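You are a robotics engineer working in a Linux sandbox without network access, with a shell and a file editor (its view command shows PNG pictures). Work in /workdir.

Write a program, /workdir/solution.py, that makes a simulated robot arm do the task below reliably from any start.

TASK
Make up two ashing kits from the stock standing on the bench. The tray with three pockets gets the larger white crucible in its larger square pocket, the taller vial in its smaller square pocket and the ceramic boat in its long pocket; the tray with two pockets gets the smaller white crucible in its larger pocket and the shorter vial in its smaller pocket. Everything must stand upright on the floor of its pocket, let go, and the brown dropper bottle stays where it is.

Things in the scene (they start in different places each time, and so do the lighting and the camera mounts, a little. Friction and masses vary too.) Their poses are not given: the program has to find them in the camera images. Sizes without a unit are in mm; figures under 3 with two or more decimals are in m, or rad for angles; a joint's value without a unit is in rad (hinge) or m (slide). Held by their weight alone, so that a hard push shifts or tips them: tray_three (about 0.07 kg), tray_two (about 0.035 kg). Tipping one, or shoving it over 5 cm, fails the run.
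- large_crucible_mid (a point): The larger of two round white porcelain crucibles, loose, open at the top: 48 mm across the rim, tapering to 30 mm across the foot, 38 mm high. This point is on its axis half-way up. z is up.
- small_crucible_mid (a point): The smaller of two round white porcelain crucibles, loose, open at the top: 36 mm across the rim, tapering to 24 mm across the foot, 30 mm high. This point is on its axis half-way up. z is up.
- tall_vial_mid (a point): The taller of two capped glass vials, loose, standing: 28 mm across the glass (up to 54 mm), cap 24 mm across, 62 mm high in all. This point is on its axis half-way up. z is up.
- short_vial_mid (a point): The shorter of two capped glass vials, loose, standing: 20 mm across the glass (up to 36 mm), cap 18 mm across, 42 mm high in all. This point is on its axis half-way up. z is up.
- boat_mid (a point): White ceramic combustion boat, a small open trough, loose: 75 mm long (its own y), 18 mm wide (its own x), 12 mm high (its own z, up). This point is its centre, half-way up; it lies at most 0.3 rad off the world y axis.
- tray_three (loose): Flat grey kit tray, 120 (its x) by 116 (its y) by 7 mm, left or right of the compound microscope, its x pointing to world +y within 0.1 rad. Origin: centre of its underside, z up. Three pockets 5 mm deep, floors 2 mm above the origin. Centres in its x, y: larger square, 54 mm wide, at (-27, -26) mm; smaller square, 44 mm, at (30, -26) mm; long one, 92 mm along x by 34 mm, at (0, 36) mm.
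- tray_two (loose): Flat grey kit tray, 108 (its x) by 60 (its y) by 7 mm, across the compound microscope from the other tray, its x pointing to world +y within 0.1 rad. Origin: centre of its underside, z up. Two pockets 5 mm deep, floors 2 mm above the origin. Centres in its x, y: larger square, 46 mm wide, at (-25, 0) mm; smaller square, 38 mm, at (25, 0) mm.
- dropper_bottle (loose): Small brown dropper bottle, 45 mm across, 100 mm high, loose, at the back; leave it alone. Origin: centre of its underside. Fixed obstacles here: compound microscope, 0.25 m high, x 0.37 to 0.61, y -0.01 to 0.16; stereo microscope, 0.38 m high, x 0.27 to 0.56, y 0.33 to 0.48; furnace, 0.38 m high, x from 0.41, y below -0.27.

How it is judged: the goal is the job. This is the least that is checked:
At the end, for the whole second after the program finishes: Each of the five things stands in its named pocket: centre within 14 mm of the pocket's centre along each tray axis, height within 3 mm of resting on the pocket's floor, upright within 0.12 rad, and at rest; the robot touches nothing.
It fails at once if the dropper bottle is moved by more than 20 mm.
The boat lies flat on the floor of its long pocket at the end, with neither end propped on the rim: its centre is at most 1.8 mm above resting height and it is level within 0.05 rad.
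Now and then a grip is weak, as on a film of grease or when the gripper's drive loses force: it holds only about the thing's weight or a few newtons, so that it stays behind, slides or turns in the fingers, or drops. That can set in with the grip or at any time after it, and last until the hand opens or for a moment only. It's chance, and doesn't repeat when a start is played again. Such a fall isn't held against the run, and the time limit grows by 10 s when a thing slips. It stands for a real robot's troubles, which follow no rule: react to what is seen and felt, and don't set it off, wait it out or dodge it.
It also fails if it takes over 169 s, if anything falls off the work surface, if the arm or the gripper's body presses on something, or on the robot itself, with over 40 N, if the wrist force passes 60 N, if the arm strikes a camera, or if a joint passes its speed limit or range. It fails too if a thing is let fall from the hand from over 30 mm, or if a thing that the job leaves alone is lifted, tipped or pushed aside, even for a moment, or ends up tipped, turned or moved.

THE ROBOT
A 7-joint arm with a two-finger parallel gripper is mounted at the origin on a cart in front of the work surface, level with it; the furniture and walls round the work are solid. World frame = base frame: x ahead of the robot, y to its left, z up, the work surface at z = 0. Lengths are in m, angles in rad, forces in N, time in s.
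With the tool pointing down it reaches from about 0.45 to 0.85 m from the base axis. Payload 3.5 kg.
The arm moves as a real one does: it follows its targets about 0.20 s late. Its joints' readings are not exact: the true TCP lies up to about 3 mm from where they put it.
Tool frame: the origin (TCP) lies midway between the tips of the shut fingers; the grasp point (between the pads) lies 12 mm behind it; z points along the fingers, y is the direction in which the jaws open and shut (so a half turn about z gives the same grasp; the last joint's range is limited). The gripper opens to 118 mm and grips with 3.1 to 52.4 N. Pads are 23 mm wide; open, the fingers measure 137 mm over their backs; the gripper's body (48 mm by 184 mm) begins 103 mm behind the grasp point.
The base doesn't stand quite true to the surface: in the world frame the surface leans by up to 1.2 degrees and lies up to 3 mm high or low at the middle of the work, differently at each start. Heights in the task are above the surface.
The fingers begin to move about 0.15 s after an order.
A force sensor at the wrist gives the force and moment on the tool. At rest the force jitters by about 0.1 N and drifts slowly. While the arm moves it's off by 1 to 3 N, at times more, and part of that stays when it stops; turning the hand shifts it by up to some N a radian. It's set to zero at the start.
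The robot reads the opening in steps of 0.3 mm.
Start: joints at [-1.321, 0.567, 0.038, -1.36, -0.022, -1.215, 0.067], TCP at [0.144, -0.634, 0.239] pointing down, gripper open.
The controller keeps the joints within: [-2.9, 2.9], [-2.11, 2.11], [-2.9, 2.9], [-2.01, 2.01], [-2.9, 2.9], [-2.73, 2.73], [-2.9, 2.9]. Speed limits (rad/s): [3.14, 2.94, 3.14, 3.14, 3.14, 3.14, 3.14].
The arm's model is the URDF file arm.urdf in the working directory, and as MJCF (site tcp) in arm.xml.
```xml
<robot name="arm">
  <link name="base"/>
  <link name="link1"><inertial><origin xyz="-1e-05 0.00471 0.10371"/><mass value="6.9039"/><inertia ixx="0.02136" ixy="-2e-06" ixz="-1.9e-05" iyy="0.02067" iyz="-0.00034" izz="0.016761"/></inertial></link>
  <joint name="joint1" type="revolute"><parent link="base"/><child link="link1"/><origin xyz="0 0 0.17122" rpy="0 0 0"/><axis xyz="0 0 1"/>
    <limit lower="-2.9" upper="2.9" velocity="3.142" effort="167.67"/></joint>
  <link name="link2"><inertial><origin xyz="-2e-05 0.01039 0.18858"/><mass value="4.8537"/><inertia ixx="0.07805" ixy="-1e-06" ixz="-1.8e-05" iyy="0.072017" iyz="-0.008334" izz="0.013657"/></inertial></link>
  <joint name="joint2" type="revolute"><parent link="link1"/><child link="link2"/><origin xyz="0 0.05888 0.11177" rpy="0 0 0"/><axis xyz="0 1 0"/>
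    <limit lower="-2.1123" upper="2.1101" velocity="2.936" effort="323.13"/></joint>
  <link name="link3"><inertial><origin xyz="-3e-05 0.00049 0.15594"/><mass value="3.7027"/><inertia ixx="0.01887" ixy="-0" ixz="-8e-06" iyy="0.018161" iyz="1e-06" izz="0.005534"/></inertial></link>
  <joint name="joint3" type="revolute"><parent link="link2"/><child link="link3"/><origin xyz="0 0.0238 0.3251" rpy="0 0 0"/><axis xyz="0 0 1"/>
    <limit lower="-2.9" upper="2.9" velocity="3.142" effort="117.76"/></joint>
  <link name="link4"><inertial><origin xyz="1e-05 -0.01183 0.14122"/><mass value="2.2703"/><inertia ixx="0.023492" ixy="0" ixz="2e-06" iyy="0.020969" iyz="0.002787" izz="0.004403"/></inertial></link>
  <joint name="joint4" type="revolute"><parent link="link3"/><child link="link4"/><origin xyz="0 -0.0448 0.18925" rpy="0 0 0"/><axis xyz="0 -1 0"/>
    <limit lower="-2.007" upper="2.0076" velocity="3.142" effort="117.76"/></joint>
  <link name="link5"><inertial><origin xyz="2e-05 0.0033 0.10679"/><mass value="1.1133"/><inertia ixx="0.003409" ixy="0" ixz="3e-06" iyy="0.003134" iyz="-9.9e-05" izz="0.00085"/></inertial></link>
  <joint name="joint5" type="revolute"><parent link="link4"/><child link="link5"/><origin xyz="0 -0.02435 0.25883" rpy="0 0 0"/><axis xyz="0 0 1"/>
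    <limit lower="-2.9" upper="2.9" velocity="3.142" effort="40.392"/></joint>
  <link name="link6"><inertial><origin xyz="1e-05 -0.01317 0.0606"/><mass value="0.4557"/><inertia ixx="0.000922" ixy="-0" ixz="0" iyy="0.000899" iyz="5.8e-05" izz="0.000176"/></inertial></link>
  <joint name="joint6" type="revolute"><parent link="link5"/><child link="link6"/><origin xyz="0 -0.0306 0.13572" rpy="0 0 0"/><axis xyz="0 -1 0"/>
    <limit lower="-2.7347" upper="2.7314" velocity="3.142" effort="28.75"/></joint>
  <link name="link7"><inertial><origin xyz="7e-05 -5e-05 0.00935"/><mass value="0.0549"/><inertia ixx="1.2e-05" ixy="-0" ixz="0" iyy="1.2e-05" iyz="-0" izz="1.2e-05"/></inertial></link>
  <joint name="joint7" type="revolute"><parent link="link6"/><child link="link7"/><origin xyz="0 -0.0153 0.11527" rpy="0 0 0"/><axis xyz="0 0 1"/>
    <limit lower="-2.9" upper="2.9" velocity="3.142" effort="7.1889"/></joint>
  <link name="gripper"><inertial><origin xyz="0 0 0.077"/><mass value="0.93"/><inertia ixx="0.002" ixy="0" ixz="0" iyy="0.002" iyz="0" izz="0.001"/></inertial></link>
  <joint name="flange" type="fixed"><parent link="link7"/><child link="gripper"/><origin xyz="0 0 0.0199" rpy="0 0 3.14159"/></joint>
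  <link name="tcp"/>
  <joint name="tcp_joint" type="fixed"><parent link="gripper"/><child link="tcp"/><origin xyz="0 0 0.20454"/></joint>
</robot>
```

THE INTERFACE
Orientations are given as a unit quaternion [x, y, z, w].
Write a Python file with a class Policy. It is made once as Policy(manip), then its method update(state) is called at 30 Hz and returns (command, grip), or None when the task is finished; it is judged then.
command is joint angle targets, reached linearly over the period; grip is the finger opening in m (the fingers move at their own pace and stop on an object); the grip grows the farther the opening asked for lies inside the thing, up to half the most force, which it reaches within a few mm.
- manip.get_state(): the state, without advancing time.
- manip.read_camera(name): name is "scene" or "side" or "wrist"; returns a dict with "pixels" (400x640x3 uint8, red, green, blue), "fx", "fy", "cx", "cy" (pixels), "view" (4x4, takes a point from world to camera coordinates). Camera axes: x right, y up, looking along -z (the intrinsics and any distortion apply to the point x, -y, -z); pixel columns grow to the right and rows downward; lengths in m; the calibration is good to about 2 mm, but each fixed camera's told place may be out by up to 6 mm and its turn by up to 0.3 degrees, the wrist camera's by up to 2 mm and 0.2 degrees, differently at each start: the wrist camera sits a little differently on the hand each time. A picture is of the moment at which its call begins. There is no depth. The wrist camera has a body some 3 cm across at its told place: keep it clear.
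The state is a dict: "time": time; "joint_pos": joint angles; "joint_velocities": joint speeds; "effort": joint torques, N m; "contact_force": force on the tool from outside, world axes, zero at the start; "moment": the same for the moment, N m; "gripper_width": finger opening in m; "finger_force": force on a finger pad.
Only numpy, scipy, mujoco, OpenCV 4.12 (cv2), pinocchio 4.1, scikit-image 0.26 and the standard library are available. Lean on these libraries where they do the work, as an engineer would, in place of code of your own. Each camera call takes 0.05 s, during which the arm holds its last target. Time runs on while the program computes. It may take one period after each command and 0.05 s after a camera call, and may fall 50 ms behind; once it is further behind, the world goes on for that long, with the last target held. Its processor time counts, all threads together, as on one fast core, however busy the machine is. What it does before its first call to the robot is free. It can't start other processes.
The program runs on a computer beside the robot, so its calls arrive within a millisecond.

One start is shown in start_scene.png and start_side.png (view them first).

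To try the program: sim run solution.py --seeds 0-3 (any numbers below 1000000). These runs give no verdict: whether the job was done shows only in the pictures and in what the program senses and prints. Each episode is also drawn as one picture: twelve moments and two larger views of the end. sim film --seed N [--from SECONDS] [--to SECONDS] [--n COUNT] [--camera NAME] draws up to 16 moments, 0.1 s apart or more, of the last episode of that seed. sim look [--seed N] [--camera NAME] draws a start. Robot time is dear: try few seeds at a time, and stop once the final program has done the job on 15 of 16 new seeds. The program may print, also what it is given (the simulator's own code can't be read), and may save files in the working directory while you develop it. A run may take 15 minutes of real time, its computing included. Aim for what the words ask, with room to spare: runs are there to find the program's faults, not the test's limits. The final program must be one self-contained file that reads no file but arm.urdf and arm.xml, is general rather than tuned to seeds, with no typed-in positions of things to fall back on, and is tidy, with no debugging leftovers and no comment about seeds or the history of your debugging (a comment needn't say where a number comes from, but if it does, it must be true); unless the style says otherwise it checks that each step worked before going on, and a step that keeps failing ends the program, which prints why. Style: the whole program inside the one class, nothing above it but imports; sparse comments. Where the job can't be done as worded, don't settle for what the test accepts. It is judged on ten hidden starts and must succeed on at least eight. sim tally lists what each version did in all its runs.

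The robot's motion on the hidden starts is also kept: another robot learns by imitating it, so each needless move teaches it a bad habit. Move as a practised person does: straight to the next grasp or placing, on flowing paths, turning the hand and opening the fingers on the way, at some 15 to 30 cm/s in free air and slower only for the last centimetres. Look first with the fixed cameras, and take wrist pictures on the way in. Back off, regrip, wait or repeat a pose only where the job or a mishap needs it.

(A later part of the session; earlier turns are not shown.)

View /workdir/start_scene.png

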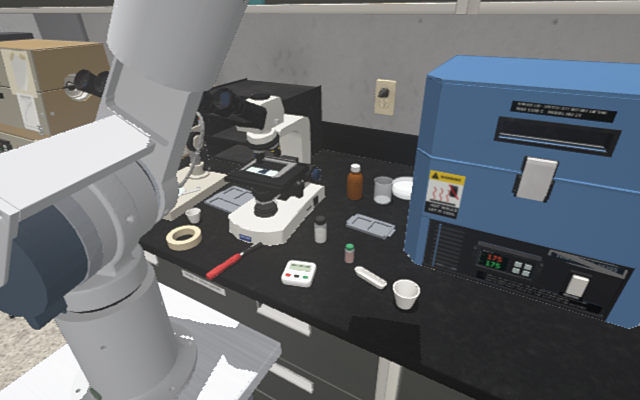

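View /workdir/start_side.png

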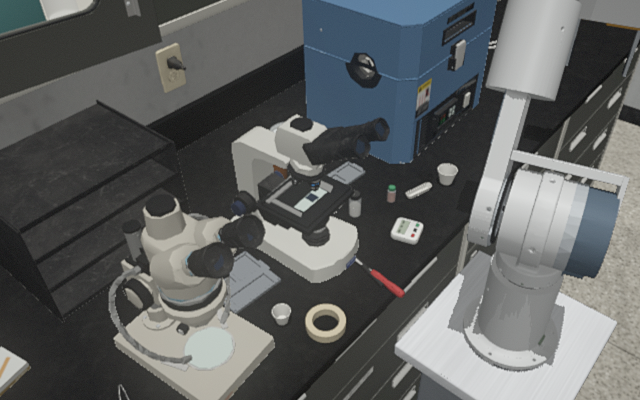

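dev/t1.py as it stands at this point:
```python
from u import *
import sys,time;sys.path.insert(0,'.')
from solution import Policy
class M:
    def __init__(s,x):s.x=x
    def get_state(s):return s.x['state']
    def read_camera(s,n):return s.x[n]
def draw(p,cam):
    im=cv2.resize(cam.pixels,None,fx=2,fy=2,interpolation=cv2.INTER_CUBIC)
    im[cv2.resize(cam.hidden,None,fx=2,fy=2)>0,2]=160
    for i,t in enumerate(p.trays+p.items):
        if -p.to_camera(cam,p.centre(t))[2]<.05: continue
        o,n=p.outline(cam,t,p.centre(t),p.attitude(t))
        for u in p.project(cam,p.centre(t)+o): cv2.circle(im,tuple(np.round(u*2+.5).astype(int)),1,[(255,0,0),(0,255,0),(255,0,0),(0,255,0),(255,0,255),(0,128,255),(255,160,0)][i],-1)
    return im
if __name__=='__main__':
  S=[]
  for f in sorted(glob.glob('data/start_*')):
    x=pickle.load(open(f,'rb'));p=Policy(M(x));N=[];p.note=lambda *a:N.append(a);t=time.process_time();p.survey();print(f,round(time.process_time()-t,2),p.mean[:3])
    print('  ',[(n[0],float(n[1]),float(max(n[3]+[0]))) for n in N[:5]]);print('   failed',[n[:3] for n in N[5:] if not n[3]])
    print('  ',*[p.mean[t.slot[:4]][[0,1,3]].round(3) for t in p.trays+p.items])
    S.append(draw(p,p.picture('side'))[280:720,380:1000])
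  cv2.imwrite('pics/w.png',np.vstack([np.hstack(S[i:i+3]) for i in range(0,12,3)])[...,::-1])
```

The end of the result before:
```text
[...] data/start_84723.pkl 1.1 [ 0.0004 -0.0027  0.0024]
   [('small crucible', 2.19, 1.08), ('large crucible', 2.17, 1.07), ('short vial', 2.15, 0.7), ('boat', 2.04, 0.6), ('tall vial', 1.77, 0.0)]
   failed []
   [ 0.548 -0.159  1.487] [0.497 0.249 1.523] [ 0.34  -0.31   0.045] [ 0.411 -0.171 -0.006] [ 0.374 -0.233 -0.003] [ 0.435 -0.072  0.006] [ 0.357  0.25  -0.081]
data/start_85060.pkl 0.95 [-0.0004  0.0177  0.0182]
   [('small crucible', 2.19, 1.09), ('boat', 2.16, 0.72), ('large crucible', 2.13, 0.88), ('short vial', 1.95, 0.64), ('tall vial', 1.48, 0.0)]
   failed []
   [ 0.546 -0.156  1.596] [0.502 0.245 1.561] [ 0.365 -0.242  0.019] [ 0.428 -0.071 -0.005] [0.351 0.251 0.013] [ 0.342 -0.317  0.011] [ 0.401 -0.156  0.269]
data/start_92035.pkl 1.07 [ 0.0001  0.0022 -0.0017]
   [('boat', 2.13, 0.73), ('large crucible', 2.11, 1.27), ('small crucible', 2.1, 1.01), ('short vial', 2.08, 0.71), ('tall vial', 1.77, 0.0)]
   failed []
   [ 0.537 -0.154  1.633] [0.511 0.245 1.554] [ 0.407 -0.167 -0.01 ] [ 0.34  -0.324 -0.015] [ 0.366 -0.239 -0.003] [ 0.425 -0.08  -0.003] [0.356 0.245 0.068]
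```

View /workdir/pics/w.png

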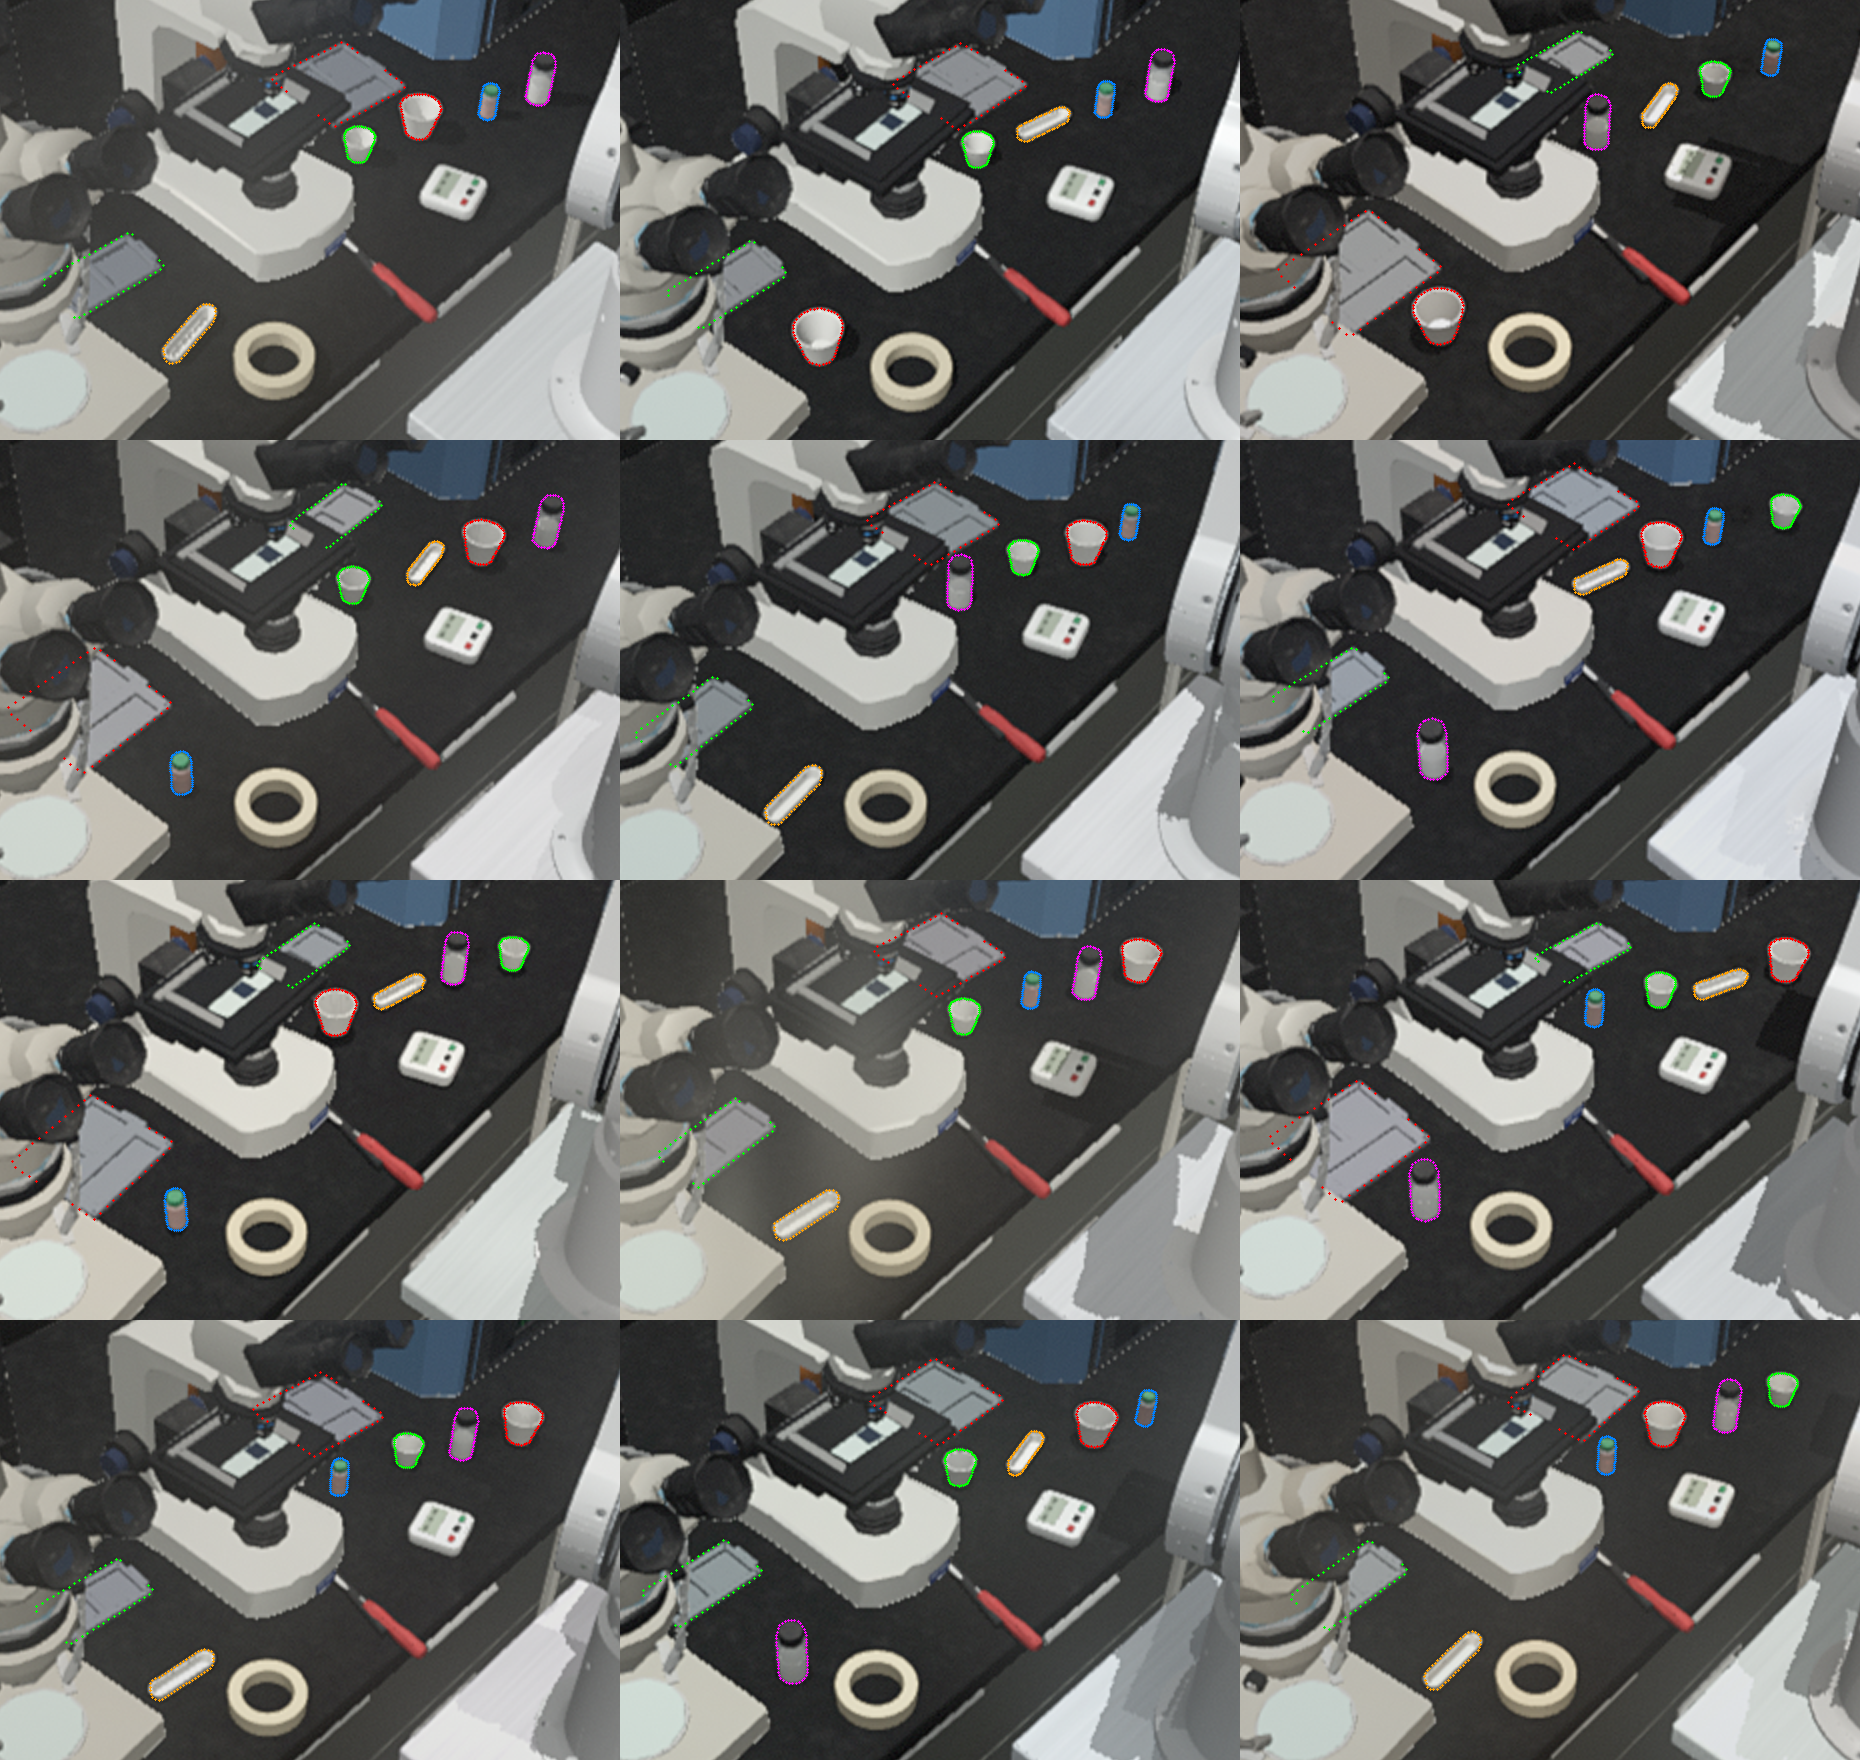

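```bash
cd /workdir; cat > dev/t2.py <<'E'
from t1 import *
import cProfile,pstats
log,pics=pickle.load(open('data/survey_67790.pkl','rb'))
m=M(pics[0]);p=Policy(m);pr=cProfile.Profile();pr.runcall(p.survey);pstats.Stats(pr).sort_stats('cumtime').print_stats(12)
np.set_printoptions(precision=1)
S=[]
for x in pics[1:]:
    m.x=x;t=time.process_time();cam=p.picture('wrist');ok=[p.measure(cam,t_) for t_ in p.trays+p.items]
    print(''.join('.x'[int(o)] for o in ok),round(time.process_time()-t,3),p.mean[:3]*1e3,*[p.mean[t.slot[:3]]*1e3 for t in p.trays+p.items]);S.append(cv2.resize(draw(p,cam),(960,600),interpolation=cv2.INTER_AREA))
print(p.mean[3:21].reshape(3,6)*1e3,np.sqrt(np.diag(p.cov))[:21]*1e3,[round(p.mean[t.slot[4]],2) for t in p.trays+p.items])
cv2.imwrite('pics/w.png',np.vstack([np.hstack([S[i],S[j]]) for i,j in((2,5),(7,9),(12,15))])[...,::-1])
for x in pics:
    if 'side' in x:
        t=x['state']['time'];l=[l for l in log if l[0]['time']<t][-1];print((p.forward(np.array([l[1][0]]))[0][0,-1]-p.forward(np.array([x['state']['joint_pos']]))[0][0,-1])*1e3)
E
OMP_NUM_THREADS=1 python3 dev/t2.py
```

View /workdir/pics/w.png

```text
         120097 function calls in 1.631 seconds

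   Ordered by: cumulative time
   List reduced from 175 to 12 due to restriction <12>

   ncalls  tottime  percall  cumtime  percall filename:lineno(function)
        1    0.023    0.023    1.631    1.631 /workdir/solution.py:260(survey)
       14    0.085    0.006    1.305    0.093 /workdir/solution.py:229(score_map)
      832    0.228    0.000    1.193    0.001 /workdir/solution.py:160(match)
      888    0.181    0.000    0.426    0.000 /workdir/solution.py:142(outline)
     3466    0.148    0.000    0.377    0.000 /workdir/solution.py:133(project)
     3536    0.179    0.000    0.233    0.000 /workdir/solution.py:128(to_camera)
     2620    0.008    0.000    0.229    0.000 /workdir/solution.py:137(sample)
     2496    0.057    0.000    0.209    0.000 /workdir/solution.py:166(<genexpr>)
     2620    0.196    0.000    0.196    0.000 {remap}
       14    0.022    0.002    0.125    0.009 /workdir/solution.py:185(measure)
     4271    0.080    0.000    0.080    0.000 {method 'reduce' of 'numpy.ufunc' objects}


....... 0.014 [-0.4  6.5 21.4] [ 543.3 -162.8    0.3] [505.2 260.9   9.5] [ 361.8 -237.8   13.2] [ 404.9 -168.9   10.9] [422.7 -72.   28.1] [ 346.5 -312.2   12.8] [355.5 260.   10.9]
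..x..x. 0.031 [ 2.7  4.9 20.8] [ 538.8 -158.9    3.5] [500.9 263.5  12.5] [ 357.8 -233.5   16.9] [ 400.8 -165.1   14.2] [418.6 -68.5  31.3] [ 342.4 -307.9   16.2] [351.6 262.5  14.1]
x.x..x. 0.035 [ 3.1  5.6 20.6] [ 538.7 -158.6    4.1] [500.6 263.5  12.9] [ 357.4 -233.9   17.3] [ 400.6 -165.3   14.6] [418.4 -68.6  31.7] [ 342.2 -308.2   16.6] [351.3 262.5  14.4]
x.xx.x. 0.043 [ 4.3  6.5 19.9] [ 537.8 -158.8    5.6] [500.2 262.7  14. ] [ 357.4 -234.3   18.6] [ 400.2 -166.1   16.1] [418.1 -69.2  33. ] [ 342.2 -308.2   17.9] [351.  261.6  15.5]
x.xx.x. 0.048 [ 4.6  6.9 20.2] [ 537.7 -158.7    5.9] [500.3 262.7  14.3] [ 357.5 -234.4   18.7] [ 400.3 -166.3   16.5] [418.3 -69.2  33.2] [ 342.3 -308.1   17.9] [351.1 261.6  15.7]
x.xx.x. 0.047 [ 4.6  7.5 20.4] [ 537.2 -158.8    6. ] [500.1 262.7  14.4] [ 357.3 -234.4   18.8] [ 400.1 -166.3   16.5] [418.1 -69.2  33.2] [ 342.1 -307.9   17.6] [351.  261.6  15.8]
x.xx.x. 0.048 [ 4.7  7.7 20.4] [ 536.9 -158.8    6.1] [500.1 262.7  14.5] [ 357.3 -234.4   18.9] [ 400.1 -166.4   16.5] [418.1 -69.2  33.3] [ 342.1 -307.8   17.6] [351.  261.6  15.8]
x.xx.x. 0.042 [ 4.6  8.4 20.5] [ 537.1 -159.3    6.2] [500.3 262.6  14.5] [ 357.3 -234.6   18.8] [ 400.1 -166.5   16.3] [418.3 -69.2  33.2] [ 342.2 -308.1   17.4] [351.2 261.6  15.8]
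x.xxxx. 0.048 [ 4.6  9.3 19.7] [ 537.4 -159.4    6.5] [500.7 262.1  14.3] [ 357.4 -234.6   18.9] [ 400.2 -166.5   16.4] [418.4 -70.2  32.9] [ 342.3 -308.    17.6] [351.7 261.   15.5]
x.xxxx. 0.053 [ 4.6  8.7 19.6] [ 537.5 -159.1    6.5] [500.8 262.2  14.3] [ 357.6 -234.5   19. ] [ 400.6 -166.4   16.5] [418.6 -70.3  32.9] [ 342.4 -307.9   17.6] [351.7 261.1  15.5]
x.xxx.. 0.045 [ 4.6  8.3 19.8] [ 537.8 -158.7    6.5] [501.  262.5  14.3] [ 358.  -234.2   19. ] [ 401.  -166.1   16.5] [419.  -70.3  32.9] [ 342.5 -307.5   17.6] [351.9 261.4  15.6]
.x....x 0.021 [ 4.7  8.2 18.5] [ 537.6 -158.6    6.7] [502.3 260.6  14. ] [ 357.8 -234.    19.3] [ 400.8 -166.    16.9] [418.9 -70.2  33.3] [ 342.3 -307.3   18. ] [353.  259.9  15.4]
.x....x 0.021 [ 4.9  8.2 19.6] [ 537.6 -158.5    6.8] [502.6 260.1  14.6] [ 357.8 -233.9   19.4] [ 400.8 -165.8   17. ] [419.  -70.2  33.5] [ 342.3 -307.1   18. ] [353.2 259.7  15.9]
.x....x 0.02 [ 5.1  8.5 19.9] [ 537.5 -158.5    6.8] [502.5 259.7  14.9] [ 357.8 -233.9   19.4] [ 400.8 -165.8   17. ] [419.  -70.2  33.6] [ 342.3 -307.1   18. ] [353.1 259.5  16. ]
.x....x 0.02 [ 5.1  8.5 19.9] [ 537.5 -158.5    6.8] [502.5 259.6  14.9] [ 357.8 -233.9   19.4] [ 400.8 -165.9   17. ] [419.  -70.2  33.6] [ 342.3 -307.2   18. ] [353.  259.5  16. ]
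.x....x 0.02 [ 5.   8.2 19.8] [ 537.6 -158.6    6.8] [502.3 259.5  14.7] [ 357.8 -233.9   19.4] [ 400.9 -165.9   17. ] [419.  -70.2  33.5] [ 342.4 -307.2   18. ] [353.  259.3  16.1]
[[ 4.9  1.1  2.  -1.1  0.8 -1.2]
 [-0.9 -3.8 -0.4 -3.3 -1.5  3.1]
 [ 0.1 -0.6  1.5 -0.2 -1.8  1.9]] [1.  5.8 2.4 1.9 1.8 1.7 2.1 2.  1.9 2.4 2.5 2.3 1.8 1.8 1.8 1.  1.  0.9 1.1 1.1 1.2] [np.float64(-0.29), np.float64(-0.3), np.float64(0.28), np.float64(0.22), np.float64(-0.15), np.float64(-0.21), np.float64(-0.08)]
[ 0.  0. -0.]
[ 0.1  0.2 -0.4]
[ 0.1  0.3 -0.1]
[ 0.   0.1 -0.1]
[0.1 0.1 0.2]
[ 0.  -0.   0.1]
[-0.1  0.2 -0.1]
[-0.  -0.1 -0.1]
[-0.1  0.1  0.1]
```

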